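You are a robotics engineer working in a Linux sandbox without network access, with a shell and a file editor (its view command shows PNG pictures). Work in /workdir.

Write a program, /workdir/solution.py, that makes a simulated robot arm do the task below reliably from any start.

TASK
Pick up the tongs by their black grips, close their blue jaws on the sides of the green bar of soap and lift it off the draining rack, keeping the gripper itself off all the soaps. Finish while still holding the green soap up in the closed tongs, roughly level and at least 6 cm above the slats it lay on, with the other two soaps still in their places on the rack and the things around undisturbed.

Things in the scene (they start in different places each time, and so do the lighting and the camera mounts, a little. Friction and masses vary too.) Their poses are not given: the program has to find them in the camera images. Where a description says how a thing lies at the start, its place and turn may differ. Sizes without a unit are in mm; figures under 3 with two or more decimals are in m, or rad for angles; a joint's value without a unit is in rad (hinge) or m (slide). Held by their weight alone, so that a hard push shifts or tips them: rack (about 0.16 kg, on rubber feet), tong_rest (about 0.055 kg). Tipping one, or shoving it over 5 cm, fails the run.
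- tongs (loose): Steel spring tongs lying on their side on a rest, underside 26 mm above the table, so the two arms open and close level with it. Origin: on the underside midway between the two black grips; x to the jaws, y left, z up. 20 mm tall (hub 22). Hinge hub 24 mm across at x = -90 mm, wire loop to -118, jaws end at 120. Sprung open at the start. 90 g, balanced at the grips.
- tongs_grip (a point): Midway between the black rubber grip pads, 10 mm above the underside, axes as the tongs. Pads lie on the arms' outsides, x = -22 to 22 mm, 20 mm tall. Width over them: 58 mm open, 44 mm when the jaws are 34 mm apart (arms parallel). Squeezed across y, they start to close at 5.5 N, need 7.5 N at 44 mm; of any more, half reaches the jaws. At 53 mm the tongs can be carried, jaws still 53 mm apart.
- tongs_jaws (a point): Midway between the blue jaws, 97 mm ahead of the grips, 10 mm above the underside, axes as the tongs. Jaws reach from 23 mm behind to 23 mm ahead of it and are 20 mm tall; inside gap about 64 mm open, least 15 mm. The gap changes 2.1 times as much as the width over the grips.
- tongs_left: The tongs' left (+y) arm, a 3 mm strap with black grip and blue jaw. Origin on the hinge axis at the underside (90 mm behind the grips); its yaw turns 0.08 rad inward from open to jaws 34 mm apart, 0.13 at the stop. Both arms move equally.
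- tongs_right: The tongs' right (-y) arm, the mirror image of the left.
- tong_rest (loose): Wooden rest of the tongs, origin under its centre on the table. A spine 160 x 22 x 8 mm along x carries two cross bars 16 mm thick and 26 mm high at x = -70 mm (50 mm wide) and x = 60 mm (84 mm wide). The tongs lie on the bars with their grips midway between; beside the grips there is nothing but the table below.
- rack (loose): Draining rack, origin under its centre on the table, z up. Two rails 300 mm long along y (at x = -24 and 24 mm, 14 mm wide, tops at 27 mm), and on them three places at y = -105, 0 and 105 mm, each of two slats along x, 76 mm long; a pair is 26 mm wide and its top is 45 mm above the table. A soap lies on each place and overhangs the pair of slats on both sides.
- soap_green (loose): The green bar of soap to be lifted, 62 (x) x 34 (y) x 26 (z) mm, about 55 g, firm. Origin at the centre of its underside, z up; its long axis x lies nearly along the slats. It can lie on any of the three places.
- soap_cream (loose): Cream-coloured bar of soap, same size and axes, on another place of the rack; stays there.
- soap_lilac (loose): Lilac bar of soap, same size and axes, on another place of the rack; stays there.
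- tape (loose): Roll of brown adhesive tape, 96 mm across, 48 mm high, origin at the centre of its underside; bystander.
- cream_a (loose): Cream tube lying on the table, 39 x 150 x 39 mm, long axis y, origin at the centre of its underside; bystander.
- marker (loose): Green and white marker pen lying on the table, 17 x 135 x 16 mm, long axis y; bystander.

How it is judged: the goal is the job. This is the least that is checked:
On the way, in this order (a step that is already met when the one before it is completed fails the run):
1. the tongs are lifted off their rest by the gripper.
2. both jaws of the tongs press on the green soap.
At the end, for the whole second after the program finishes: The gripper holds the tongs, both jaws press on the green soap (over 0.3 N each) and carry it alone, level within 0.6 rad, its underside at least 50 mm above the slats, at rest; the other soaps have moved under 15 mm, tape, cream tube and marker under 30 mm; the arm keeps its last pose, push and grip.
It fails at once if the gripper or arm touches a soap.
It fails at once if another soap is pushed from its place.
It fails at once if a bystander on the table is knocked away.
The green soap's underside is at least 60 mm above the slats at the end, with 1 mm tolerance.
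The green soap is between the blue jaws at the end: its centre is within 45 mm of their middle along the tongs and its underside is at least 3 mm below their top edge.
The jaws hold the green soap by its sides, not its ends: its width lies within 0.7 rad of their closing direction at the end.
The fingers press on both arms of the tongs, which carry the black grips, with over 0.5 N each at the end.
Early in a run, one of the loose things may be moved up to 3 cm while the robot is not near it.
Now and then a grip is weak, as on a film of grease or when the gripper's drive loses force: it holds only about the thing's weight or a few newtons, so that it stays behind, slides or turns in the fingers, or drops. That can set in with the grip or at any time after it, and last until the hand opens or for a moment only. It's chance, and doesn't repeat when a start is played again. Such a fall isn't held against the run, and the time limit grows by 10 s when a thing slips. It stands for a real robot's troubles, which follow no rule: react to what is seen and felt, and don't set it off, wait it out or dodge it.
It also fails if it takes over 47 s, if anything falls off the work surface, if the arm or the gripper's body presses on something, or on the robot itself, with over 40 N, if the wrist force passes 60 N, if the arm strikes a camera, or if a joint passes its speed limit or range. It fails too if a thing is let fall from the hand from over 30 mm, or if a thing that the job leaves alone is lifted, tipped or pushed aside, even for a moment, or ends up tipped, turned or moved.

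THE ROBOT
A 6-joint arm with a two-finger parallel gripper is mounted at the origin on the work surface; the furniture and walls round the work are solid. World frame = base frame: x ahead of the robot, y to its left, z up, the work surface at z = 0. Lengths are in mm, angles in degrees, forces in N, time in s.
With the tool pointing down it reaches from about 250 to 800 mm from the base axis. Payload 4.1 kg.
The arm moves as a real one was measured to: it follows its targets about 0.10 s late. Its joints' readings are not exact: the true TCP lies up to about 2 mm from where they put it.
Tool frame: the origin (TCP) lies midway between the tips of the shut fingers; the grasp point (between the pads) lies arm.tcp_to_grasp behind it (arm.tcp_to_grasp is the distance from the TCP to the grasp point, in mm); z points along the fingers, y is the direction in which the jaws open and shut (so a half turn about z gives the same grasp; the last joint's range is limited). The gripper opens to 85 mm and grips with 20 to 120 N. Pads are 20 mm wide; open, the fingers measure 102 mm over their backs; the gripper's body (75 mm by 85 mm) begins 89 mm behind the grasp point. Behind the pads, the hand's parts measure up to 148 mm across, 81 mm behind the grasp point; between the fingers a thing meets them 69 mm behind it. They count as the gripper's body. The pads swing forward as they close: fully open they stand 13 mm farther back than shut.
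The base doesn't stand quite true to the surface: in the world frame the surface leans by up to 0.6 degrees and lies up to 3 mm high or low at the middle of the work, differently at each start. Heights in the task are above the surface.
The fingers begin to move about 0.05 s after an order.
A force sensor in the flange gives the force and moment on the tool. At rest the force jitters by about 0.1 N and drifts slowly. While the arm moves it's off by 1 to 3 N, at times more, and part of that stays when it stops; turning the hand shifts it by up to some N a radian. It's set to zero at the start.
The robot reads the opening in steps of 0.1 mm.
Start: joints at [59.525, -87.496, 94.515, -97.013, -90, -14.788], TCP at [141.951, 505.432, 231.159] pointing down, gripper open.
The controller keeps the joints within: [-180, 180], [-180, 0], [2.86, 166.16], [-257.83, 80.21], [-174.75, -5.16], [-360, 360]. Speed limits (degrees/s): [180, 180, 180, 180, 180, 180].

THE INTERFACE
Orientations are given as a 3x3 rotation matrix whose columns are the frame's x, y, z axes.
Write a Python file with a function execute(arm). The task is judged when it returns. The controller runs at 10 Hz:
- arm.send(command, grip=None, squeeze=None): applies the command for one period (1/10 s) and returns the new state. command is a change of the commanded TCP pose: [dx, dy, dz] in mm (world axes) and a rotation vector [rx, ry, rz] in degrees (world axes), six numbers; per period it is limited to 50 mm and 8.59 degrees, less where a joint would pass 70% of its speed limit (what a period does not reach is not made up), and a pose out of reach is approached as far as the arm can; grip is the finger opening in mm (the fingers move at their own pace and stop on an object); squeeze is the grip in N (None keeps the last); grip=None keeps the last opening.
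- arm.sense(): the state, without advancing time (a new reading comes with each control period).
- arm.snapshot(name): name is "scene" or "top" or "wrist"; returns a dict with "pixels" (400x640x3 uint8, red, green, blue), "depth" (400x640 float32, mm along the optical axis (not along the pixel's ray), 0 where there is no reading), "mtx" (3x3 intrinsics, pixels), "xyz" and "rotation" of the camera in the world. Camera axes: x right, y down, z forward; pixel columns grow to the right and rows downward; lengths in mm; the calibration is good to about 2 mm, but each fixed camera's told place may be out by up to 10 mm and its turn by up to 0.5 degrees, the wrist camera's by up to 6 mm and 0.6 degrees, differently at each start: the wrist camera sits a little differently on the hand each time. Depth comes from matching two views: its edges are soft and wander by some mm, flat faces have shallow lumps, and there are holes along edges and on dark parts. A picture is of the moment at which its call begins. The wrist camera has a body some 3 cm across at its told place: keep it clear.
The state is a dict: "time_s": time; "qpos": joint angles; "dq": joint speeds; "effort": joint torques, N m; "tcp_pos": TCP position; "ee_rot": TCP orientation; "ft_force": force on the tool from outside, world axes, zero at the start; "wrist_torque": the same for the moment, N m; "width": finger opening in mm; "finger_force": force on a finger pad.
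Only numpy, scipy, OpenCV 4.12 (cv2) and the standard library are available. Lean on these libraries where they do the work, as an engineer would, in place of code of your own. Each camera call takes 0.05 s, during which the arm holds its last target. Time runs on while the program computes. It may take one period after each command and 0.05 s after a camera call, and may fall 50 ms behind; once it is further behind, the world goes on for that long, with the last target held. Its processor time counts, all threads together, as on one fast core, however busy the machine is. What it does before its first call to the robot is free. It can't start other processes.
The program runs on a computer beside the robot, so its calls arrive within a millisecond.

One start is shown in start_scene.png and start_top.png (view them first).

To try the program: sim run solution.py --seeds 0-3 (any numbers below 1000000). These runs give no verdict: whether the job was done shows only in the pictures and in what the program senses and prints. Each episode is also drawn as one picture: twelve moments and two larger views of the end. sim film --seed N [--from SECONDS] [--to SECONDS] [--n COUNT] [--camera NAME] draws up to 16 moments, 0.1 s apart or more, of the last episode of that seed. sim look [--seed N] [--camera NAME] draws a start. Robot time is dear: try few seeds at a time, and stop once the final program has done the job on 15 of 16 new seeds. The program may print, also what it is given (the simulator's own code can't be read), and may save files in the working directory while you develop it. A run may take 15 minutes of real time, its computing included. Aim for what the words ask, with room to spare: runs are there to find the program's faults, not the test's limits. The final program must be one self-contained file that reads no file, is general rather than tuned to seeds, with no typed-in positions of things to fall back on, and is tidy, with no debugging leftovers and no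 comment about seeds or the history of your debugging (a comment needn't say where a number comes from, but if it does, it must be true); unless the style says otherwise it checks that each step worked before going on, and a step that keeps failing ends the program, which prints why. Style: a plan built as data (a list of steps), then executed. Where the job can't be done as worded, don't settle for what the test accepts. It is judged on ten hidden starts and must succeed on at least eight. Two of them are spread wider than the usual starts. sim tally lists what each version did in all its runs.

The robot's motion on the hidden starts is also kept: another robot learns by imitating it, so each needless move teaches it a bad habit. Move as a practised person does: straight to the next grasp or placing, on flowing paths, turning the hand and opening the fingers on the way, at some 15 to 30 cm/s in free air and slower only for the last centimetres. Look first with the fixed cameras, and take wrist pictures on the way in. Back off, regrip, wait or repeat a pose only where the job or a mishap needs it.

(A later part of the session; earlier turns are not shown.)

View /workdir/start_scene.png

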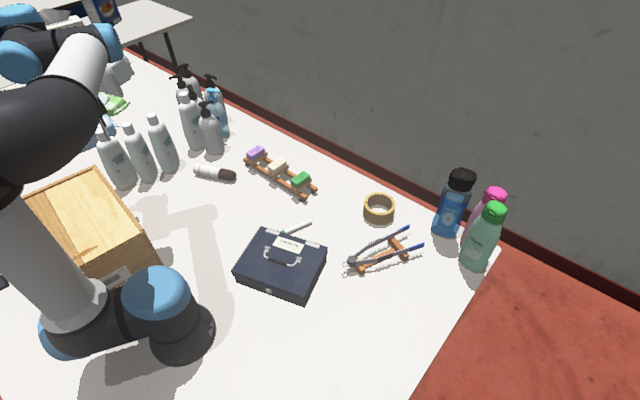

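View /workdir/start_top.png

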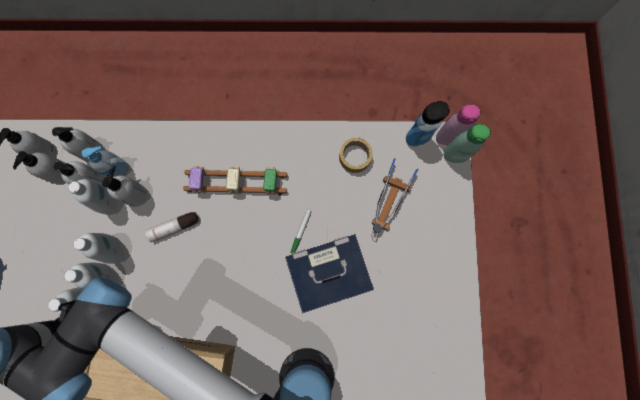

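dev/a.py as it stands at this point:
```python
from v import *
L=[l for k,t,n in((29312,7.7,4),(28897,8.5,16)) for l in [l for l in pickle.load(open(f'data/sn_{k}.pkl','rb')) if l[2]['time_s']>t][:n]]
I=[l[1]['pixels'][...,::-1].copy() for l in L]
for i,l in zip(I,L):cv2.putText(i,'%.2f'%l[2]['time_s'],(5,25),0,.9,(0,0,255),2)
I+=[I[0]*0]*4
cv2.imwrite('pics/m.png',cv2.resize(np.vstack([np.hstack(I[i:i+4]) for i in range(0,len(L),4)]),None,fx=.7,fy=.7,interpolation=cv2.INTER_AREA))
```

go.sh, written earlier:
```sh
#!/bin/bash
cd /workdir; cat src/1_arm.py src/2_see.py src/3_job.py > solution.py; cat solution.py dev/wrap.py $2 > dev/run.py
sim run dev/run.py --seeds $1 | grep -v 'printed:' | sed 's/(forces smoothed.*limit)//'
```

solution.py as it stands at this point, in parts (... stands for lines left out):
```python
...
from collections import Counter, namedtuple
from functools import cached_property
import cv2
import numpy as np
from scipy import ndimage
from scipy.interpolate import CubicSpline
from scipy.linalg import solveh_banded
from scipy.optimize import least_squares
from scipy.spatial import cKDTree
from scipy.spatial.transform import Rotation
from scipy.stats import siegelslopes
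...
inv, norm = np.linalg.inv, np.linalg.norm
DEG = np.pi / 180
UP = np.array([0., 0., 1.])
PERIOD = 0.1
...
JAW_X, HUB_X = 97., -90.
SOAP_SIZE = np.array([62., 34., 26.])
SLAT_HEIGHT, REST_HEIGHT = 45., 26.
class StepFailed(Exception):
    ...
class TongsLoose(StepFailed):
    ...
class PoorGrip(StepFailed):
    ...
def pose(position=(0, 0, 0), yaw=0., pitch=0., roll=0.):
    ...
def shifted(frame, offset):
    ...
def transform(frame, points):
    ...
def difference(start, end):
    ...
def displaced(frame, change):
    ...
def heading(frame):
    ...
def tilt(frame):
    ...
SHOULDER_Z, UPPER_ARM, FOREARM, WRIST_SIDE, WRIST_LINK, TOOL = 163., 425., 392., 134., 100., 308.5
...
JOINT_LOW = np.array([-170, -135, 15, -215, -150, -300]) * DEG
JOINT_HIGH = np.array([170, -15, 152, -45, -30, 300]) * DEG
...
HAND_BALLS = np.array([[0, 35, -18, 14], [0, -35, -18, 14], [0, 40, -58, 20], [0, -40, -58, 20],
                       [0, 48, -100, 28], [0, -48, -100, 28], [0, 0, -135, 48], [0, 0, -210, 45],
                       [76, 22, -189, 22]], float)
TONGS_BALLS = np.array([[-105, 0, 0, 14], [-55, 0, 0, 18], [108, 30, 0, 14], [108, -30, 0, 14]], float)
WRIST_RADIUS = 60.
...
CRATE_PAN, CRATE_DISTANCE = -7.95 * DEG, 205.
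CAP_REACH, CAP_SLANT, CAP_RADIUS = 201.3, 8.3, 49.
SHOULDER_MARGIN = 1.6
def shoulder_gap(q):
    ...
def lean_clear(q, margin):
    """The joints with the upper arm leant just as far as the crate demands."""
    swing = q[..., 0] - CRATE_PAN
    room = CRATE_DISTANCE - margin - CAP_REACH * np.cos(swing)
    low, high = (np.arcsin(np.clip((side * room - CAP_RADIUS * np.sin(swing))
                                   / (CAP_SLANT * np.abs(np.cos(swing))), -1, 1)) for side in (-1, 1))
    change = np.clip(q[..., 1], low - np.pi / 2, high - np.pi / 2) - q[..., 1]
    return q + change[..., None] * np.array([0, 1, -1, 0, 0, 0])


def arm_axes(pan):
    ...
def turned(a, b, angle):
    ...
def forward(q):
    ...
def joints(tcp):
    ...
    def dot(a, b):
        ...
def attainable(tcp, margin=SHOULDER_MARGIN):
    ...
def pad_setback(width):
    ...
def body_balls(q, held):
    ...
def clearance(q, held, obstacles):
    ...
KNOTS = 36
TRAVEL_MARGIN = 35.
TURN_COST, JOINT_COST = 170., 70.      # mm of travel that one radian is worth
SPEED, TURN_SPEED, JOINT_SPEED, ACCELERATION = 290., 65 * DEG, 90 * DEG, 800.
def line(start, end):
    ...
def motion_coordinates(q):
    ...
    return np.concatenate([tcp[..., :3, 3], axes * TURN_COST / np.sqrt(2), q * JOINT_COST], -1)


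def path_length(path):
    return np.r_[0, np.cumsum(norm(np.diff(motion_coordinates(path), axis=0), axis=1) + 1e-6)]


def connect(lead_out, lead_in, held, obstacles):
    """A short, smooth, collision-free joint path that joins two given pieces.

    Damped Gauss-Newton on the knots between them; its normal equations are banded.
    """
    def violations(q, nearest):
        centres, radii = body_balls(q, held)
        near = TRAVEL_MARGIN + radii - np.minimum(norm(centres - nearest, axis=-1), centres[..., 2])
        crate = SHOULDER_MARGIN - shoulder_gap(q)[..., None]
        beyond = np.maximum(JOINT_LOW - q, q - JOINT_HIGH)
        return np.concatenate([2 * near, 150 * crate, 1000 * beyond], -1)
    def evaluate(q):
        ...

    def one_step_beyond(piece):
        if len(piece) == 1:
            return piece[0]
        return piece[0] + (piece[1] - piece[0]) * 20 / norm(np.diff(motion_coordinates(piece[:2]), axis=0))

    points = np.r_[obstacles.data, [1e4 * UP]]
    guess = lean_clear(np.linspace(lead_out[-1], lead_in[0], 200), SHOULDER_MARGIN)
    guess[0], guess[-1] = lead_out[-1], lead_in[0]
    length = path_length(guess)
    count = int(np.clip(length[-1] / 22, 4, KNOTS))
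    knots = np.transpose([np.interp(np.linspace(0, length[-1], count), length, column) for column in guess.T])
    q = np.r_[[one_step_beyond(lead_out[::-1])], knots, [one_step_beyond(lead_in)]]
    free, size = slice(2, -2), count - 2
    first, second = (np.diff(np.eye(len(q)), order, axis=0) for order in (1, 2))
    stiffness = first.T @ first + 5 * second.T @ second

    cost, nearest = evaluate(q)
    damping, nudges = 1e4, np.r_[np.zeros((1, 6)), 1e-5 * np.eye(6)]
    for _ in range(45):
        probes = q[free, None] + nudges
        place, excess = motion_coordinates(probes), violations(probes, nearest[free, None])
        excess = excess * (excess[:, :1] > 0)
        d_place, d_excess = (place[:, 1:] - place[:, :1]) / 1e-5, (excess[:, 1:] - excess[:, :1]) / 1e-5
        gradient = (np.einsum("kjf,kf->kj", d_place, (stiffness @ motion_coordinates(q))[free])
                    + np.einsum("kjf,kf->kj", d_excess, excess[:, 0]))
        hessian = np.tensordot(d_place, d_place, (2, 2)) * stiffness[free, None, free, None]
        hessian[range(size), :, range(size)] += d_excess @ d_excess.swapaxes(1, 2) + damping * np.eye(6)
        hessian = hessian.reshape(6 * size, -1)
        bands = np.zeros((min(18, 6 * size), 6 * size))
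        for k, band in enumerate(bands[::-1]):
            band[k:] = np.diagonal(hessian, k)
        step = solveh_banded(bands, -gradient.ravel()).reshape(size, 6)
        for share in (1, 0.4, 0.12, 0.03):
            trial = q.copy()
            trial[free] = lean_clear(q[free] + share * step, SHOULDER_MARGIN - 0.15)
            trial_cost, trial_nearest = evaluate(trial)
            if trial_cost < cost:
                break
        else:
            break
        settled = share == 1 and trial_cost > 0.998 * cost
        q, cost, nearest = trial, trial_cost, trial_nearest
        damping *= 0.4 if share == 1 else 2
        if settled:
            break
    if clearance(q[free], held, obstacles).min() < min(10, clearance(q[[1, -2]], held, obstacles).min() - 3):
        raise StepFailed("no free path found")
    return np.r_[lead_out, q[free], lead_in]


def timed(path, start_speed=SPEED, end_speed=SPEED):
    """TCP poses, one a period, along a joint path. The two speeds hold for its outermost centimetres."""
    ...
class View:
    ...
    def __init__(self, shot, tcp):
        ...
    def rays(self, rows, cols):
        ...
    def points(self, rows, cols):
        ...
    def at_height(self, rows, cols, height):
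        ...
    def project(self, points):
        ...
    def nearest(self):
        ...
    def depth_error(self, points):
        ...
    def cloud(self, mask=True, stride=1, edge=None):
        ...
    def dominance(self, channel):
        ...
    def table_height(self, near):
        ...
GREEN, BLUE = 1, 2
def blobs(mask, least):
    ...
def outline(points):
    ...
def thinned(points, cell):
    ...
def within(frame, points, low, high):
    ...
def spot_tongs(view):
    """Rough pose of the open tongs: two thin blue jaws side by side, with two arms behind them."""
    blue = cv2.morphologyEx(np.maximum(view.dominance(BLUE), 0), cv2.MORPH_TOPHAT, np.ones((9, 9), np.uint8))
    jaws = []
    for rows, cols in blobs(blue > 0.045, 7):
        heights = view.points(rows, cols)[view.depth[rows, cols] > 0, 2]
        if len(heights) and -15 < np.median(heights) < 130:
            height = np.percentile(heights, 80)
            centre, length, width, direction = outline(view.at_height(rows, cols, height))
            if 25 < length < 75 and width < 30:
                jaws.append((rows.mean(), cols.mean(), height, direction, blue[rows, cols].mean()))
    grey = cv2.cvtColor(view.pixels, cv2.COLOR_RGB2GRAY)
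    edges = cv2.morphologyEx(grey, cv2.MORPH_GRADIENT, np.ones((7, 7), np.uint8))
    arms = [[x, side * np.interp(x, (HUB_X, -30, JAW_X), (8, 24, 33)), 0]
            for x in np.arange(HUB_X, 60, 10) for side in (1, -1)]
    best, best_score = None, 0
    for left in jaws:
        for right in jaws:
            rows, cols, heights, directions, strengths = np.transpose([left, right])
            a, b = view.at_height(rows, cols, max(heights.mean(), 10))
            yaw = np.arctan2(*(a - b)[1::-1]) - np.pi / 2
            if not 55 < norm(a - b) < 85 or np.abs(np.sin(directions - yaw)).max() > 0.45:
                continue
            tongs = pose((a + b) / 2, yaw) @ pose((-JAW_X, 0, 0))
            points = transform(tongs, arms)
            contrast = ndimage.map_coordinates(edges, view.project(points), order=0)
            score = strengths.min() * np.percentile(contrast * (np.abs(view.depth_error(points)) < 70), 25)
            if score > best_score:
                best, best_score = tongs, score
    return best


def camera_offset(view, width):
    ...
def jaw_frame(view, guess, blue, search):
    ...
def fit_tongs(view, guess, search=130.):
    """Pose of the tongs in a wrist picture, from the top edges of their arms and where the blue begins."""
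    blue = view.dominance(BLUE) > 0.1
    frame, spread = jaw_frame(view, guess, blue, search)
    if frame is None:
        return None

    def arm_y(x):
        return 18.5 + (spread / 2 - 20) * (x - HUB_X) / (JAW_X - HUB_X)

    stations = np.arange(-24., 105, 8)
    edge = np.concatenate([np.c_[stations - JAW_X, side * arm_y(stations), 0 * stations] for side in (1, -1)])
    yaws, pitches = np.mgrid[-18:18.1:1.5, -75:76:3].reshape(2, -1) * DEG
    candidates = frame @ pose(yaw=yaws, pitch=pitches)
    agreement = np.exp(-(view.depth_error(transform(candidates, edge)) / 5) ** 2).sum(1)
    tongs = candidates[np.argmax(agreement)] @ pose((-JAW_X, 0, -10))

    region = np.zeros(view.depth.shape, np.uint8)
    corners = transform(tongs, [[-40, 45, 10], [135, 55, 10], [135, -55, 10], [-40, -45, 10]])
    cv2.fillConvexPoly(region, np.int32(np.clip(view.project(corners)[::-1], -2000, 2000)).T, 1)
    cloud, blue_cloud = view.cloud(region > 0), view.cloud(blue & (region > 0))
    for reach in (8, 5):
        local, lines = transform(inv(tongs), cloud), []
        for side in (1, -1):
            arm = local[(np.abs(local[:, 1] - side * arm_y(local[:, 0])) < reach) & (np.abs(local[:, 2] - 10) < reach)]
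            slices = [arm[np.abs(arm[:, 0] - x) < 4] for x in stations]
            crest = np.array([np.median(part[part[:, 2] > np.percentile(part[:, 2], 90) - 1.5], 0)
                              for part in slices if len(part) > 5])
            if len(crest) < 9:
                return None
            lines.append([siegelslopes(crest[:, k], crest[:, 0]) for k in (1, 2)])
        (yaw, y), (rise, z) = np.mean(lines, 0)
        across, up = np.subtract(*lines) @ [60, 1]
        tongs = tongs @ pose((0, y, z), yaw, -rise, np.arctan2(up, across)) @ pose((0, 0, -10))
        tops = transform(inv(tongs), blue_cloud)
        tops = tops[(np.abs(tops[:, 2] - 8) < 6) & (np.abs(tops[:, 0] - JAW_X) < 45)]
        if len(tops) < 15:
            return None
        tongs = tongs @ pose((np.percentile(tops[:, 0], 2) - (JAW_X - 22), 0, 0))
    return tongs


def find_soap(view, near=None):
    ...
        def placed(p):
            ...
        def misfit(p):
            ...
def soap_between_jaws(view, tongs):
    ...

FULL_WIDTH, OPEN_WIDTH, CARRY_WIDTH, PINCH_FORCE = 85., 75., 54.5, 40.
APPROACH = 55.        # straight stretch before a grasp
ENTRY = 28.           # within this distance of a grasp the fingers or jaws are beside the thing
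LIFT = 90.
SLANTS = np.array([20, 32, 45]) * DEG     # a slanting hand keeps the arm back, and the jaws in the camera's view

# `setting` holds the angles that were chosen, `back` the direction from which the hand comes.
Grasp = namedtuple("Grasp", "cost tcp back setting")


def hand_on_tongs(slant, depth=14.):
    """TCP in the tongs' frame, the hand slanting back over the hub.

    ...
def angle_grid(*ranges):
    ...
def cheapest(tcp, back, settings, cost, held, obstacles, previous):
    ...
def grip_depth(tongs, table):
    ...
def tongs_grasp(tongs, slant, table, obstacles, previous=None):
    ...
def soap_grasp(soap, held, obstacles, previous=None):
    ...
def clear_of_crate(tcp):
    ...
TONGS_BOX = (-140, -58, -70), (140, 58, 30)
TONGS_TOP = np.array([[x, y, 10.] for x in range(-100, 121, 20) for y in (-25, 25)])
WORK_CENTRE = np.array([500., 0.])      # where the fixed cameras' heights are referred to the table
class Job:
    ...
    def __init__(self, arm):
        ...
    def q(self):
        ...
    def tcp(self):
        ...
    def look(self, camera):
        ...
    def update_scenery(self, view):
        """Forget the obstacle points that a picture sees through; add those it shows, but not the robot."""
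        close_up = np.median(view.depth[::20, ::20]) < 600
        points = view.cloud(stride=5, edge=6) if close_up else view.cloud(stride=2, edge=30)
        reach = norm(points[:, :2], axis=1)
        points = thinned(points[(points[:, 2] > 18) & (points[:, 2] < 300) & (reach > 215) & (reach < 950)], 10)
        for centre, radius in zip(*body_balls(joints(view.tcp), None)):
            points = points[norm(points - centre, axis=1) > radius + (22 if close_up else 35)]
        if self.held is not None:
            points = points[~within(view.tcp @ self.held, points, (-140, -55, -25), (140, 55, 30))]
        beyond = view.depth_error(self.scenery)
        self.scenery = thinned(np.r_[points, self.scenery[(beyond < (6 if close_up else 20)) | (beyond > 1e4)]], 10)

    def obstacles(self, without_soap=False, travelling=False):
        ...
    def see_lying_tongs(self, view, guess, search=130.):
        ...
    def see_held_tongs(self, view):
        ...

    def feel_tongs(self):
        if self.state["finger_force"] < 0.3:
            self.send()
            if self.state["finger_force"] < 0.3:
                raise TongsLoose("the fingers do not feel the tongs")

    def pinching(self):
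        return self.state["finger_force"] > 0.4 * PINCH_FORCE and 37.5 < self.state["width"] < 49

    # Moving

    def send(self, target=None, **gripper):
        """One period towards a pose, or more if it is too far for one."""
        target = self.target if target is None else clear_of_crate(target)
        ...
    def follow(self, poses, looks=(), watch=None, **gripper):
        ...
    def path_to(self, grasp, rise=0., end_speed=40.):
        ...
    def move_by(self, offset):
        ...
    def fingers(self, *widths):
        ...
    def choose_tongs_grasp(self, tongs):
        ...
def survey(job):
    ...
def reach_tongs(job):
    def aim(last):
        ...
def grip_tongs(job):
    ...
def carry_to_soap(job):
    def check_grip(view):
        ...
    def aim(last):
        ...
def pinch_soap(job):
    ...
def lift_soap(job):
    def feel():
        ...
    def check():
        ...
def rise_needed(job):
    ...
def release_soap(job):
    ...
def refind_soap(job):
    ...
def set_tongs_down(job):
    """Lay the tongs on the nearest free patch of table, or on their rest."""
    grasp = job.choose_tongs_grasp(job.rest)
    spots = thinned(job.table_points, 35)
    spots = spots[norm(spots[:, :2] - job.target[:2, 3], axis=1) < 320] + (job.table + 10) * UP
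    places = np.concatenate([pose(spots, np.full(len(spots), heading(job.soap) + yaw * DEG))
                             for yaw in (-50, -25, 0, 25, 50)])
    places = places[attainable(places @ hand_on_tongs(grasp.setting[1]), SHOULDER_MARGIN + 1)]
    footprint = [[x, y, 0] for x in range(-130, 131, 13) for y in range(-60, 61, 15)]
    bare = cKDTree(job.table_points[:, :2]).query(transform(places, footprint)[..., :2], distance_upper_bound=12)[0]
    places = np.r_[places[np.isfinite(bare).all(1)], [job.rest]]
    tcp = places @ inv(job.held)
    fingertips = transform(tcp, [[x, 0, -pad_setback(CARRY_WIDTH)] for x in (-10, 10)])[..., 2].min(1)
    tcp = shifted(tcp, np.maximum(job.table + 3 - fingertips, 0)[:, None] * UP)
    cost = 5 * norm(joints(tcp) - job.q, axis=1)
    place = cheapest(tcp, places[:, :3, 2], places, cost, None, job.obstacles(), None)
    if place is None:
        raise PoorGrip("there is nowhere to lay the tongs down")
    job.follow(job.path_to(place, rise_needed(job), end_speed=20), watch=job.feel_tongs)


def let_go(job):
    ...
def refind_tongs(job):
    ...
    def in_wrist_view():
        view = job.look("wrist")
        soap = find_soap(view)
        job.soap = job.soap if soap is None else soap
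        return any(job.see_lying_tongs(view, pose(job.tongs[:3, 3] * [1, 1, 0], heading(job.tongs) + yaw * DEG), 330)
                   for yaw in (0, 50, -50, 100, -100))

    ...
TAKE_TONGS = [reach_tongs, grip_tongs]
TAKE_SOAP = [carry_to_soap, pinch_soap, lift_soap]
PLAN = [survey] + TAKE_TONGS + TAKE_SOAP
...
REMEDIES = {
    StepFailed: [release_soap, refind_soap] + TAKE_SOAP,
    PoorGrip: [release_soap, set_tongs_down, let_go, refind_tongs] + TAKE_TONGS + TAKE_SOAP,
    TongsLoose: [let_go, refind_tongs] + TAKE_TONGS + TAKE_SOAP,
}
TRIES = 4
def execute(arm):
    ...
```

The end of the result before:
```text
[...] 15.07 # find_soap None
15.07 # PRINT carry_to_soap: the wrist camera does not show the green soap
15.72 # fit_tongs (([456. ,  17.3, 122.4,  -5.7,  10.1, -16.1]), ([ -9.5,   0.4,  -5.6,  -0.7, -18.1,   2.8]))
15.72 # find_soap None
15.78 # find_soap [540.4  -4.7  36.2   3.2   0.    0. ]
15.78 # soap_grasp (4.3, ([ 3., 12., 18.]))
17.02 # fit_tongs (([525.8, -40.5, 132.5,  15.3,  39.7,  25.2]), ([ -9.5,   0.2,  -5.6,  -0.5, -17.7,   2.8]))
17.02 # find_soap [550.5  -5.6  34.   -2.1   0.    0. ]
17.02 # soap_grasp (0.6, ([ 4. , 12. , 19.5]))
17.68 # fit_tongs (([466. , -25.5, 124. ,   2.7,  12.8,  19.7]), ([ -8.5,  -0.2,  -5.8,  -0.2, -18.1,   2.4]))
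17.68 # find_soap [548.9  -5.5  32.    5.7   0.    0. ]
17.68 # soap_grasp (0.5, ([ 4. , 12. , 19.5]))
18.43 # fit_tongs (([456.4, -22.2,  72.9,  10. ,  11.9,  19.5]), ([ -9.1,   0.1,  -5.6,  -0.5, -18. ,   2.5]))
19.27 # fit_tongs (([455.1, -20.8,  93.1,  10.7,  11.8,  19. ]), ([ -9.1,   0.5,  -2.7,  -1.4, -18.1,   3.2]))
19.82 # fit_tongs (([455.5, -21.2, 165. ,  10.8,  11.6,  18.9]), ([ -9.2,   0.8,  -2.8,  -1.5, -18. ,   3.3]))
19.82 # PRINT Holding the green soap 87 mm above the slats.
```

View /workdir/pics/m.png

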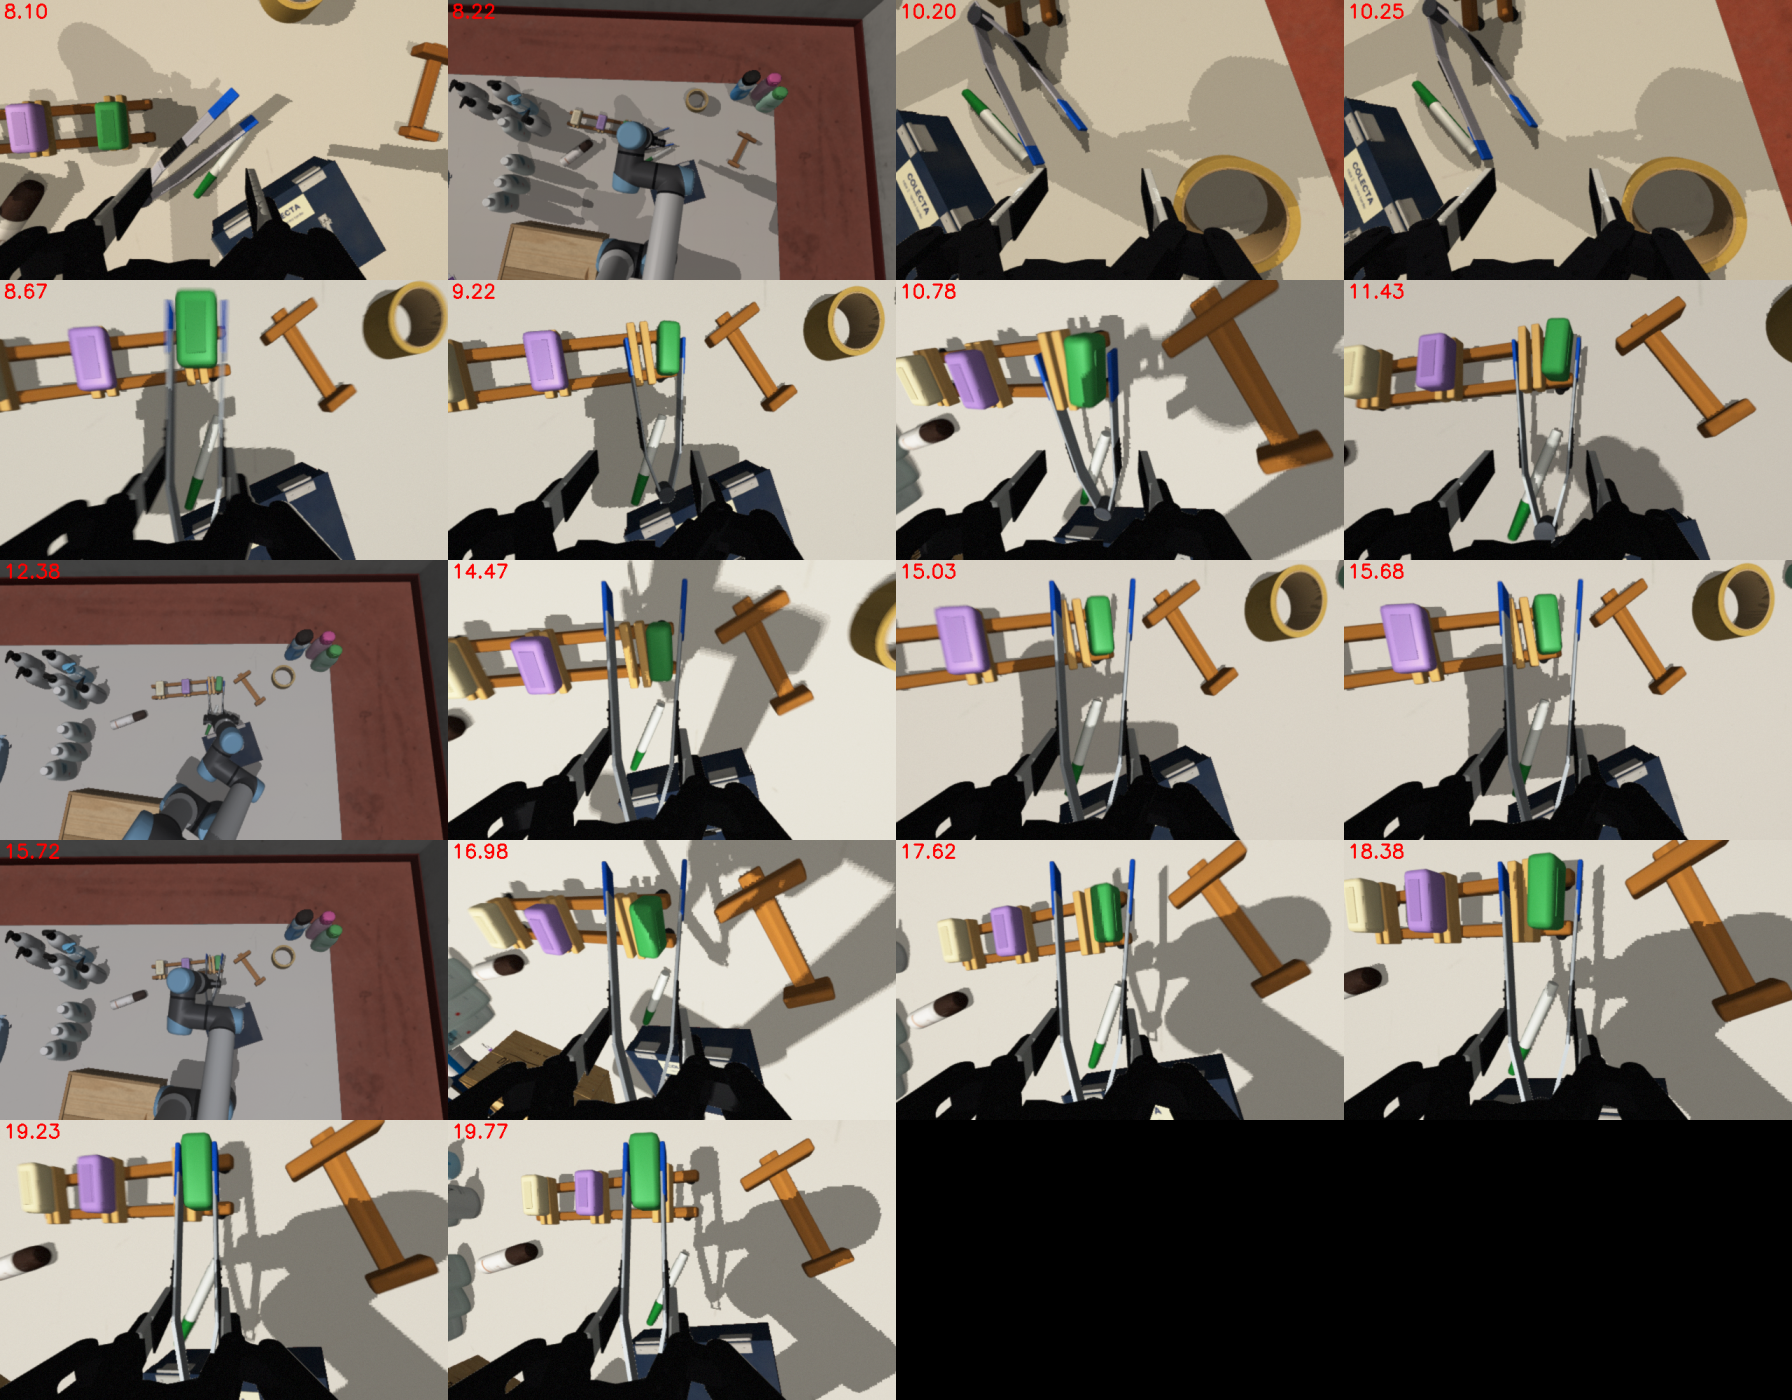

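```bash
cd /workdir; python3 - <<'E'
def rep(s,a,b):
    assert a in s,a
    return s.replace(a,b)
s=open('src/2_see.py').read()
s=rep(s,'''    tongs = candidates[np.argmax(agreement)] @ pose((-JAW_X, 0, -10))
''','''    frame = candidates[np.argmax(agreement)]
    hollow = view.depth_error(transform(frame, edge * [1, 0, 1])) - view.depth_error(transform(frame, edge))
    if agreement.max() < 0.4 * len(edge) or np.mean(hollow > 5) < 0.35:
        return None
    tongs = frame @ pose((-JAW_X, 0, -10))
''')
s=rep(s,"best, best_score = None, 0\n","best, best_score = None, 1.5\n")
open('src/2_see.py','w').write(s)
s=open('src/3_job.py').read()
s=rep(s,'''    def pinching(self):
        return self.state["finger_force"] > 0.4 * PINCH_FORCE and 37.5 <''','''    def pinching(self):
        """Whether the fingers press hard, at the opening that goes with the soap's width."""
        return self.state["finger_force"] > 0.4 * PINCH_FORCE and 39.8 <''')
s=rep(s,"for yaw in (0, 50, -50, 100, -100))","for yaw in (0, 50, -50, 100, -100, 150, -150))")
s=rep(s,'''    grasp = job.choose_tongs_grasp(job.rest)
''','''    def aim():
        if norm(place.setting - job.rest) == 0:
            return None
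        return shifted(place.tcp, (job.look("wrist").table_height(place.tcp[:3, 3]) - job.table) * UP)

    grasp = job.choose_tongs_grasp(job.rest)
''')
s=rep(s,"(job.table + 10) * UP","(job.table + 11) * UP")
s=rep(s,"job.table + 3 - fingertips","job.table + 4 - fingertips")
s=rep(s,"end_speed=20), watch=job.feel_tongs)","end_speed=20), [(APPROACH, aim)], job.feel_tongs)")
s=rep(s,"# `setting` holds the angles that were chosen,","# `setting` holds the values that were chosen,")
open('src/3_job.py','w').write(s)
E
cat src/*.py > solution.py; python3 -m pyflakes solution.py
cat > dev/a.py <<'E'
src=open('solution.py').read()
exec(src.replace("    if agreement.max() <","    ST.append((agreement.max()/len(edge),np.mean(hollow>5)))\n    if agreement.max() <").replace("            if score > best_score:","            SC.append(score)\n            if score > best_score:"))
import pickle,glob,re
np.set_printoptions(precision=2,suppress=True,linewidth=200)
for x in sorted(glob.glob('data/sn_*.pkl')):
    l=pickle.load(open(x,'rb'));V=[View(s,forward(st['qpos']*DEG)[0]) for n,s,st in l];T=np.array([a[2]['time_s'] for a in l]);sc=[]
    for v in V[1:3]:SC=[0];spot_tongs(v);sc+=sorted(SC)[-2:]
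    ST=[];bad=[]
    for ln in open(x.replace('sn_','log_').replace('pkl','txt')):
        if 'fit_tongs (([' in ln:
            n=[float(a) for a in re.findall(r'-?\d+\.\d*',ln)];v=V[np.flatnonzero(T<n[0]-.03)[-1]]
            if fit_tongs(v,pose(n[1:4],*np.array(n[4:7])*DEG)) is None:bad.append(n[0])
    print(x,np.array(sc),np.min(ST,0),bad)
E
python3 dev/a.py
cat > dev/cover.py <<'E'
exec(open('solution.py').read())
import pickle,sys
np.set_printoptions(precision=0,suppress=True,linewidth=200)
d=pickle.load(open('data/start_36488.pkl','rb'))
class A:
    def __init__(s):s.st=dict(d['s']);s.T=forward(s.st['qpos']*DEG)[0];s.Q=[joints(s.T)]
    def sense(s):return s.st
    def snapshot(s,n):return d[n]
    def send(s,c,**k):
        s.T=displaced(s.T,np.r_[c[:3],c[3:]*DEG]);s.Q.append(joints(s.T));s.st=dict(s.st,qpos=s.Q[-1]/DEG);return s.st
j=Job(A());survey(j);P=j.scenery
fixed=P[(P[:,0]<390)|(P[:,1]>450)|((P[:,0]>590)&(P[:,1]<-300))];ft=cKDTree(fixed[:,:2])
rng=np.random.default_rng(int(sys.argv[1]));R=[];n=0
box=np.mgrid[-30:31:10,-16:17:8,26:27].reshape(3,-1).T
while n<90:
    t=pose((rng.uniform(360,630),rng.uniform(-420,-130),36),rng.uniform(-45,45)*DEG)
    rack=pose((rng.uniform(460,700),rng.uniform(20,310),45),rng.uniform(-20,20)*DEG);k=rng.integers(3)-1
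    s=rack@pose((0,105*k,0));rp=np.vstack([transform(rack,box+[0,105*i,0]) for i in(-1,0,1)]);tp=transform(t,TONGS_TOP)
    if ft.query(np.r_[rp,tp][:,:2])[0].min()<35 or cKDTree(rp).query(tp)[0].min()<70:continue
    n+=1;a=A();j=Job(a);j.scenery=np.r_[fixed,rp];j.tongs=t;j.soap=s;st='choose'
    def err(T):return shifted(T,np.r_[rng.uniform(-12,12,2),rng.uniform(-4,4)])@pose(yaw=rng.uniform(-3,3)*DEG)
    def a1():
        j.tongs=err(t);j.grasp=tongs_grasp(j.tongs,j.grasp.setting[1],0,j.obstacles(),j.grasp)
        if not j.grasp:raise StepFailed('regrasp')
        return j.grasp.tcp
    def a2():
        j.soap=err(s);j.grasp=soap_grasp(j.soap,j.held,j.obstacles(True),j.grasp)
        if not j.grasp:raise StepFailed('refine pinch none')
        return j.grasp.tcp
    try:
        j.grasp=j.choose_tongs_grasp(t);st='reach';j.follow(j.path_to(j.grasp),[(125,a1)]);g=j.grasp.setting/DEG;n1=len(a.Q)
        j.held=inv(hand_on_tongs(j.grasp.setting[1]));st='carry';j.grasp=soap_grasp(s,j.held,j.obstacles(True))
        if not j.grasp:raise StepFailed('no pinch')
        j.follow(j.path_to(j.grasp,35),[(125,a2)]);Q=np.array(a.Q)
        r=[n1,len(Q)-n1,shoulder_gap((Q[1:]+Q[:-1])/2).min()*10,abs(np.diff(Q,axis=0)).max()/DEG*10,clearance(Q,None,cKDTree(j.scenery)).min(),clearance(Q[n1:],j.held,j.obstacles(True)).min(),forward(Q[n1:])[0][:,0,3].max(),*g,*j.grasp.setting/DEG];R.append(r)
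        if r[0]>55 or r[1]>55 or r[2]<10 or min(r[4:6])<5 or abs(g[0])+abs(g[2])>0:print('  odd',t[:2,3],round(heading(t)/DEG),s[:2,3],round(heading(s)/DEG),np.array(r))
    except StepFailed as e:print('FAIL',st,e,t[:2,3],round(heading(t)/DEG),s[:2,3],round(heading(s)/DEG))
print(np.percentile(R,[0,10,50,90,100],axis=0))
E
for i in 1 2 3; do OMP_NUM_THREADS=1 python3 dev/cover.py $i > /tmp/c$i.txt 2>&1 & done; wait; cat /tmp/c[123].txt
```

```text
data/sn_12082.pkl [ 0.15 12.56  0.18 20.6 ] [0.91 0.65] []
data/sn_20772.pkl [ 0.   12.67  0.   14.3 ] [0.84 1.  ] []
data/sn_21276.pkl [ 0.   15.5   3.18 25.77] [0.78 0.85] []
data/sn_21334.pkl [ 0.32 10.32  0.89 26.4 ] [0.89 1.  ] []
data/sn_24445.pkl [ 0.04 13.6   0.   13.67] [0.92 0.82] []
data/sn_27061.pkl [ 6.23 11.04  2.29 17.07] [0.79 0.65] []
data/sn_28897.pkl [ 0.    9.67  0.   21.38] [0.82 0.65] []
data/sn_29312.pkl [ 0.    9.74  0.05 21.59] [0.5  0.21] [10.25, 10.3, 10.35, 10.55, 10.6]
data/sn_31113.pkl [ 0.   10.76  0.   17.13] [0.64 0.68] []
data/sn_31355.pkl [ 5.38 13.45  9.54 14.63] [0.88 0.65] []
data/sn_32584.pkl [ 0.   15.11  0.   25.9 ] [0.82 0.65] []
data/sn_37164.pkl [ 0.   11.04  7.89 27.96] [0.88 0.82] []
data/sn_39610.pkl [ 0.17 10.66  2.25 28.54] [0.78 0.65] []
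data/sn_42478.pkl [ 0.26  6.86  1.24 34.7 ] [0.92 0.65] []
data/sn_43157.pkl [ 0.   10.85  0.   15.41] [0.81 1.  ] []
data/sn_43212.pkl [ 0.23  8.24  0.19 21.85] [0.78 0.91] []
data/sn_43637.pkl [ 0.26  7.98  0.76 15.89] [0.87 0.65] []
data/sn_49796.pkl [ 0.    5.16  0.   27.01] [0.84 0.97] []
data/sn_50093.pkl [ 0.26  9.98  7.63 13.66] [0.56 0.68] []
data/sn_56715.pkl [ 0.   11.59  0.   18.16] [0.86 0.65] []
data/sn_59387.pkl [ 0.    7.82  0.   17.83] [0.91 0.65] []
data/sn_62614.pkl [ 0.    9.09  0.   20.58] [0.86 0.65] []
  odd [ 556. -168.] -41 [624. 148.] -3 [ 45.  28.  15.  89.  22.  22. 628.   0.  20.   5.   3.   3.  14.]
  odd [ 540. -151.] -41 [635. 191.] 12 [ 44.  28.  15.  89.  23.  24. 650.   6.  20.   5.   3.   3.  14.]
[[ 42.  19.  12.  58.   8.   7. 441.   0.  20.   0.  -7.   3. -15.]
 [ 43.  27.  13.  64.  21.  12. 502.   0.  20.   0.  -3.   3.  -9.]
 [ 45.  36.  14.  79.  24.  20. 587.   0.  20.   0.   0.   3.   0.]
 [ 47.  44.  15.  89.  28.  24. 653.   0.  45.   0.   3.  12.   8.]
 [ 49.  49.  15.  97.  29.  25. 723.   6.  45.   5.   5.  12.  18.]]
  odd [ 559. -138.] -21 [537. 246.] -8 [ 44.  37.  15.  89.  21.  21. 627.   2.  20.   5.   0.   3.   0.]
  odd [ 626. -156.] -26 [492. 218.] -6 [ 44.  36.  15.  89.  24.  26. 682.   0.  20.   8.   0.   3.   0.]
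FAIL reach no free path found [ 392. -332.] -18 [707. 257.] -15
  odd [ 592. -170.] -29 [521.  80.] -1 [ 44.  29.  15.  90.  23.  12. 658.   0.  20.   5.  -6.   3.  -2.]
  odd [ 545. -170.] -33 [535. 298.] 20 [ 44.  38.  15.  89.  24.  23. 615.   2.  20.   3.  -1.   3.  -3.]
  odd [ 592. -181.] -29 [538. 174.] 5 [ 44.  30.  15.  90.  26.  23. 634.   2.  20.   0.   2.   3.   9.]
[[ 39.  20.  13.  43.  15.  10. 436.   0.  20.   0.  -8.   3. -16.]
 [ 43.  24.  13.  63.  21.  16. 502.   0.  20.   0.  -2.   3.  -8.]
 [ 45.  35.  14.  75.  25.  21. 580.   0.  20.   0.   0.   3.   0.]
 [ 47.  42.  15.  89.  28.  25. 686.   0.  45.   0.   2.   3.  10.]
 [ 49.  50.  15.  91.  29.  26. 728.   2.  45.   8.   5.  22.  15.]]
  odd [ 388. -292.] -10 [654. 148.] -13 [ 48.  42.  12.  90.  26.  22. 559.   4.  45.   3.  -4.   3. -12.]
  odd [ 529. -161.] -27 [577. 123.] 10 [ 44.  29.  14.  89.  23.  20. 597.   2.  20.   0.   0.   3.   0.]
FAIL carry the crate is in the way [ 464. -272.] 30 [660. 141.] -11
  odd [ 553. -200.] 8 [588. 383.] -14 [ 45.  43.  13.  88.   5.   5. 612.   0.  32.   0.   4.   3.   4.]
  odd [ 596. -164.] -34 [644. 185.] -13 [ 43.  36.  14.  79.  25.  24. 622.   6.  45.   3.  -2.   3.  -4.]
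  odd [ 414. -235.] 4 [720. 191.] -15 [ 46.  44.  11. 102.  25.  24. 632.   2.  45.   3.  -3.   3.  -7.]
[[ 42.  19.  11.  45.   5.   5. 454.   0.  20.   0.  -5.   3. -20.]
 [ 43.  27.  13.  68.  18.  14. 505.   0.  20.   0.  -3.   3.  -9.]
 [ 45.  36.  14.  82.  24.  20. 590.   0.  20.   0.   0.   3.   0.]
 [ 48.  42.  15.  89.  28.  24. 674.   0.  45.   0.   3.   3.   8.]
 [ 50.  48.  15. 102.  29.  25. 794.   6.  45.   3.   7.  22.  18.]]
```

```bash
cd /workdir; sed -e "s|^exec(open('solution.py').read())|exec(open('solution.py').read().replace('        raise StepFailed(\"no free path','        print(_,np.c_[q/DEG,forward(q)[0][:,:3,3],clearance(q,held,obstacles)]);raise StepFailed(\"no free path'))|" dev/cover.py > /tmp/c.py; OMP_NUM_THREADS=1 python3 /tmp/c.py 2 | grep -v odd
```

```text
2 [[  60.  -87.   95.  -97.  -90.  -15.  142.  505.  231.   48.]
 [  60.  -87.   95.  -97.  -90.  -15.  142.  505.  231.   48.]
 [  58.  -89.   97.  -98.  -89.  -15.  148.  494.  228.   49.]
 [  55.  -92.  100. -100.  -88.  -16.  158.  477.  224.   48.]
 [  51.  -95.  105. -102.  -87.  -17.  171.  454.  217.   55.]
 [  47.  -99.  109. -104.  -86.  -19.  185.  429.  210.   59.]
 [  42. -102.  114. -106.  -84.  -21.  200.  401.  202.   69.]
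 [  37. -106.  118. -108.  -83.  -23.  215.  373.  194.   82.]
 [  31. -110.  123. -110.  -82.  -25.  231.  345.  184.   96.]
 [  25. -113.  127. -112.  -81.  -27.  246.  316.  174.  175.]
 [  19. -116.  130. -114.  -80.  -29.  262.  289.  164.  165.]
 [  13. -117.  133. -115.  -79.  -31.  278.  262.  153.  154.]
 [   8. -118.  135. -116.  -79.  -33.  296.  236.  142.  143.]
 [   4. -116.  135. -118.  -79.  -34.  316.  212.  131.  132.]
 [   0. -112.  134. -119.  -80.  -35.  337.  189.  118.  119.]
 [  -3. -107.  132. -119.  -81.  -35.  360.  167.  106.   94.]
 [  -5. -102.  129. -119.  -82.  -35.  383.  145.   93.   87.]
 [  -7.  -96.  126. -118.  -83.  -35.  406.  121.   81.   81.]
 [  -9.  -90.  122. -117.  -84.  -35.  428.   96.   69.   68.]
 [ -11.  -85.  117. -115.  -86.  -35.  450.   71.   58.   57.]
 [ -13.  -79.  112. -112.  -87.  -35.  471.   45.   47.   46.]
 [ -15.  -74.  107. -108.  -88.  -35.  490.   19.   37.   35.]
 [ -16.  -69.  101. -105.  -89.  -34.  508.   -6.   28.   25.]
 [ -18.  -65.   97. -103.  -90.  -34.  522.  -32.   20.   17.]
 [ -20.  -63.   94. -102.  -91.  -34.  532.  -59.   14.   11.]
 [ -24.  -63.   95. -103.  -90.  -34.  534.  -87.   13.   10.]
 [ -27.  -66.   99. -108.  -89.  -35.  528. -113.   15.   13.]
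 [ -31.  -70.  104. -114.  -87.  -36.  518. -138.   20.   19.]
 [ -35.  -74.  109. -120.  -86.  -37.  505. -164.   28.   27.]
 [ -40.  -78.  115. -126.  -83.  -39.  490. -189.   37.   37.]
 [ -45.  -82.  120. -132.  -81.  -40.  473. -215.   47.   48.]
 [ -50.  -86.  125. -137.  -78.  -42.  456. -240.   57.   39.]
 [ -55.  -89.  129. -141.  -75.  -44.  439. -264.   68.   28.]
 [ -61.  -92.  132. -145.  -72.  -46.  423. -287.   77.   34.]
 [ -66.  -94.  135. -149.  -69.  -48.  407. -306.   83.   42.]
 [ -70.  -95.  138. -152.  -66.  -49.  395. -321.   85.   41.]
 [ -72.  -94.  140. -156.  -64.  -50.  387. -330.   79.   36.]
 [ -72.  -91.  141. -160.  -64.  -50.  387. -330.   60.   17.]]
FAIL reach no free path found [ 392. -332.] -18 [707. 257.] -15
[[ 39.  20.  13.  43.  15.  10. 436.   0.  20.   0.  -8.   3. -16.]
 [ 43.  24.  13.  63.  21.  16. 502.   0.  20.   0.  -2.   3.  -8.]
 [ 45.  35.  14.  75.  25.  21. 580.   0.  20.   0.   0.   3.   0.]
 [ 47.  42.  15.  89.  28.  25. 686.   0.  45.   0.   2.   3.  10.]
 [ 49.  50.  15.  91.  29.  26. 728.   2.  45.   8.   5.  22.  15.]]
```

```bash
cd /workdir; python3 - <<'E'
def rep(s,a,b):
    assert a in s,a
    return s.replace(a,b)
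s=open('src/1_arm.py').read()
s=rep(s,'''    change = np.clip(q[..., 1], low - np.pi / 2, high - np.pi / 2) - q[..., 1]
    return q + change[..., None] * np.array([0, 1, -1, 0, 0, 0])
''','''    upper, fore, hand = np.cumsum(q[:, 1:4], 1).T
    leant = np.clip(upper, low - np.pi / 2, high - np.pi / 2)
    fore = np.arcsin(np.clip(np.sin(fore) + (np.sin(upper) - np.sin(leant)) * UPPER_ARM / FOREARM, -1, 1))
    return np.c_[q[:, 0], leant, fore - leant, hand - fore, q[:, 4:]]
''')
s=rep(s,"just as far as the crate demands.","just as far as the crate demands, the hand keeping its height.")
s=rep(s,'''    guess = lean_clear(np.linspace(lead_out[-1], lead_in[0], 200), SHOULDER_MARGIN)
''','''    arch = min(0.2, 0.4 * norm(lead_in[0] - lead_out[-1])) * np.sin(np.linspace(0, np.pi, 200))
    guess = np.linspace(lead_out[-1], lead_in[0], 200) + np.outer(arch, [0, 0, -1, 1, 0, 0])
    guess = lean_clear(guess, SHOULDER_MARGIN)
''')
s=rep(s,'''        else:
            break
        settled''','''        else:
            if damping > 1e7:
                break
            damping *= 20
            continue
        settled''')
s=rep(s,"settled = share == 1 and","settled = share == 1 and damping < 1e5 and")
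open('src/1_arm.py','w').write(s)
s=open('src/2_see.py').read()
s=rep(s,"< 0.4 * len(edge) or np.mean(hollow > 5) < 0.35","< 0.35 * len(edge) or np.mean(hollow > 5) < 0.42")
open('src/2_see.py','w').write(s)
E
cat src/*.py > solution.py; python3 -m pyflakes solution.py
sed -i 's/ or abs(g\[0\])+abs(g\[2\])>0//' dev/cover.py
time (for i in 2 3 4 5; do OMP_NUM_THREADS=1 python3 dev/cover.py $i > /tmp/c$i.txt 2>&1 & done; wait); cat /tmp/c[2345].txt
```

```text
[[ 39.  18.  12.  45.  15.  10. 437.   0.  20.   0.  -8.   3. -16.]
 [ 43.  23.  13.  65.  21.  17. 499.   0.  20.   0.  -2.   3.  -8.]
 [ 45.  34.  14.  77.  25.  21. 569.   0.  20.   0.   0.   3.   0.]
 [ 47.  41.  15.  89.  28.  25. 662.   0.  45.   0.   2.  12.  10.]
 [ 49.  44.  15.  91.  29.  26. 729.   2.  45.   8.   5.  22.  15.]]
[[ 41.  22.  10.  58.   6.   6. 412.   0.  20.   0.  -6.   3. -21.]
 [ 43.  28.  13.  70.  21.  18. 507.   0.  20.   0.  -3.   3. -12.]
 [ 45.  37.  14.  85.  25.  21. 576.   0.  20.   0.   0.   3.   0.]
 [ 47.  44.  15.  89.  28.  25. 631.   0.  45.   0.   2.   3.  12.]
 [ 48.  46.  15.  93.  29.  26. 690.  10.  45.   3.   7.  22.  20.]]
[[ 39.  19.  12.  49.  10.  10. 401.  -6.  20.  -5.  -8.   3. -16.]
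 [ 43.  25.  13.  66.  21.  15. 488.   0.  20.   0.  -2.   3.  -9.]
 [ 45.  34.  14.  80.  24.  21. 556.   0.  20.   0.   0.   3.   0.]
 [ 48.  42.  15.  89.  28.  25. 640.   0.  45.   0.   3.  12.   9.]
 [ 50.  45.  15.  92.  29.  26. 759.   2.  45.   3.   5.  12.  15.]]
  odd [ 424. -276.] -18 [474. -80.] -13 [ 47.  20.  14.  91.   5.   5. 419.   0.  32.   0.  -6.  12.   4.]
FAIL carry no free path found [ 425. -418.] -44 [708. 337.] -8
[[ 40.  19.  12.  50.   5.   5. 387.  -2.  20.   0.  -6.   3. -15.]
 [ 43.  25.  13.  65.  19.  14. 485.   0.  20.   0.  -3.   3.  -9.]
 [ 45.  34.  14.  81.  24.  20. 556.   0.  20.   0.   0.   3.   0.]
 [ 47.  41.  14.  89.  28.  25. 642.   0.  45.   0.   1.  12.   6.]
 [ 49.  47.  15.  91.  29.  26. 705.   0.  45.   0.   8.  12.  18.]]

real	0m17.752s
user	1m9.188s
sys	0m1.140s
```

```bash
cd /workdir; python3 - <<'E'
def rep(s,a,b):
    assert a in s,a
    return s.replace(a,b)
s=open('src/1_arm.py').read()
s=rep(s,"def connect(lead_out, lead_in, held, obstacles):","def connect(lead_out, lead_in, held, obstacles, arches=(0.2, 0.7)):")
s=rep(s,"its normal equations are banded.\n","its normal equations are banded. The first guess\n    raises the forearm on the way, by each of the angles `arches` in turn until a path is free.\n")
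s=rep(s,"arch = min(0.2, 0.4 * norm(lead_in[0] - lead_out[-1]))","arch = arches[0] * min(1, 2 * norm(lead_in[0] - lead_out[-1]))")
s=rep(s,'''        raise StepFailed("no free path found")''','''        if len(arches) == 1:
            raise StepFailed("no free path found")
        return connect(lead_out, lead_in, held, obstacles, arches[1:])''')
s=rep(s,'''    swing = q[..., 0] - CRATE_PAN
    room''','''    swing = q[:, 0] - CRATE_PAN
    room''')
open('src/1_arm.py','w').write(s)
s=open('src/3_job.py').read()
s=rep(s,"        close_up = np.median(view.depth[::20, ::20]) < 600\n        points = view.cloud(stride=5, edge=6) if close_up else view.cloud(stride=2, edge=30)\n","        stride, error, halo = (5, 6, 22) if view.close_up else (2, 25, 35)\n        points = view.cloud(stride=stride, edge=error)\n")
s=rep(s,"(22 if close_up else 35)","halo");s=rep(s,"(6 if close_up else 20)","error")
s=rep(s,"if norm(place.setting - job.rest) == 0:","if np.array_equal(place.setting, job.rest):")
open('src/3_job.py','w').write(s)
E
cat src/*.py > solution.py; python3 -m pyflakes solution.py; OMP_NUM_THREADS=1 python3 dev/cover.py 5
cat > dev/moved.py <<'E'
_st,_fs=spot_tongs,find_soap
def _d():
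    a=_SN[1][1]['xyz'][0]*1000;return 30*np.array([np.cos(a),np.sin(a),0])
def spot_tongs(v):
    print('shift',_d());return shifted(_st(v),_d())
def find_soap(v,near=None):
    r=_fs(v,near);return shifted(r,-_d()) if len(_SN)<4 else r
E
bash dev/go.sh 9,11,12,14 dev/moved.py; bash dev/go.sh 23,27 dev/fault.py
```

```text
  odd [ 424. -276.] -18 [474. -80.] -13 [ 47.  20.  14.  91.   5.   5. 419.   0.  32.   0.  -6.  12.   4.]
[[ 40.  19.  12.  50.   5.   5. 387.  -2.  20.   0.  -6.   3. -15.]
 [ 43.  25.  13.  65.  20.  13. 483.   0.  20.   0.  -3.   3.  -9.]
 [ 45.  35.  14.  79.  24.  20. 559.   0.  20.   0.   0.   3.   0.]
 [ 47.  42.  14.  89.  28.  25. 642.   0.  45.   0.   1.  12.   6.]
 [ 49.  47.  15.  91.  29.  26. 705.   0.  45.   0.   8.  12.  18.]]
seed 9: ran (12.15 s, 0.1 s of it while the program computed)
  peaks : {'wrist_N': 5.55, 'joint_speed': 0.49}
    0.1 shift [ 18.6 -23.5   0. ]
    10.8 Holding the green soap 88 mm above the slats.
    log 37164 mingap 1.3 end w,f 41.9 41.4 pinch (0.4, array([ -4.,   3., -18.])) hand [ -8.1   0.7 -13.3  -0.9 -20.3   2.9]
seed 11: ran (11.4 s, 0.05 s of it while the program computed)
  peaks : {'wrist_N': 5.44, 'joint_speed': 0.4}
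    0.1 shift [-29.2   6.7   0. ]
    10.1 Holding the green soap 88 mm above the slats.
    log 21334 mingap 1.3 end w,f 41.9 41.3 pinch (0.2, array([ 2.,  3., 12.])) hand [ -9.5   0.7 -12.5  -0.7 -19.6   2.7]
seed 12: ran (12.46 s, 0.11 s of it while the program computed)
  peaks : {'wrist_N': 5.74, 'joint_speed': 0.4}
    0.1 shift [ 7.4 29.1  0. ]
    11.2 Holding the green soap 86 mm above the slats.
    log 21276 mingap 1.3 end w,f 41.9 41.3 pinch (0.0, array([1., 3., 0.])) hand [-10.9  -0.5 -11.7  -0.5 -20.4   0.7]
seed 14: ran (12.05 s, 0.1 s of it while the program computed)
  peaks : {'wrist_N': 5.17, 'joint_speed': 0.49}
    0.1 shift [30.  -1.1  0. ]
    10.8 Holding the green soap 88 mm above the slats.
    log 20772 mingap 1.3 end w,f 41.9 41.1 pinch (1.0, array([ -5. ,   3. , -19.5])) hand [ -6.8  -1.6 -10.2   2.6 -32.3  -3.5]
seed 9 drawn, picture: /workdir/pics/film_59_9.png
seed 11 drawn, picture: /workdir/pics/film_59_11.png
seed 12 drawn, picture: /workdir/pics/film_59_12.png
seed 14 drawn, picture: /workdir/pics/film_59_14.png
4 run
seed 23: ran (15.32 s, 0.27 s of it while the program computed)
  peaks : {'wrist_N': 10.99, 'joint_speed': 0.49}
    7.7 FAULT drop [475.    3.1 184. ]
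    7.9 carry_to_soap: the fingers do not feel the tongs
    14.0 Holding the green soap 89 mm above the slats.
    log 29312 mingap 1.3 end w,f 42.7 39.9 pinch (0.1, array([  0.,   3., -12.])) hand [ -7.1  -0.6  -0.9 -11.2 -23.6   7.5]
seed 27: ran (21.19 s, 0.24 s of it while the program computed)
  peaks : {'wrist_N': 5.0, 'joint_speed': 0.39}
    10.1 FAULT weak [500.8 258.9  61.8]
    10.2 lift_soap: the pinch on the soap gave way
    11.7 refind_soap: the grip on the tongs stays weak
    19.9 Holding the green soap 87 mm above the slats.
    log 32584 mingap 1.4 end w,f 41.4 42.4 pinch (0.0, array([-2.,  3.,  0.])) hand [ -9.3  -0.4  -2.5   0.7 -32.   -0. ]
seed 23 drawn, picture: /workdir/pics/film_61_23.png
seed 27 drawn, picture: /workdir/pics/film_61_27.png
2 run
```

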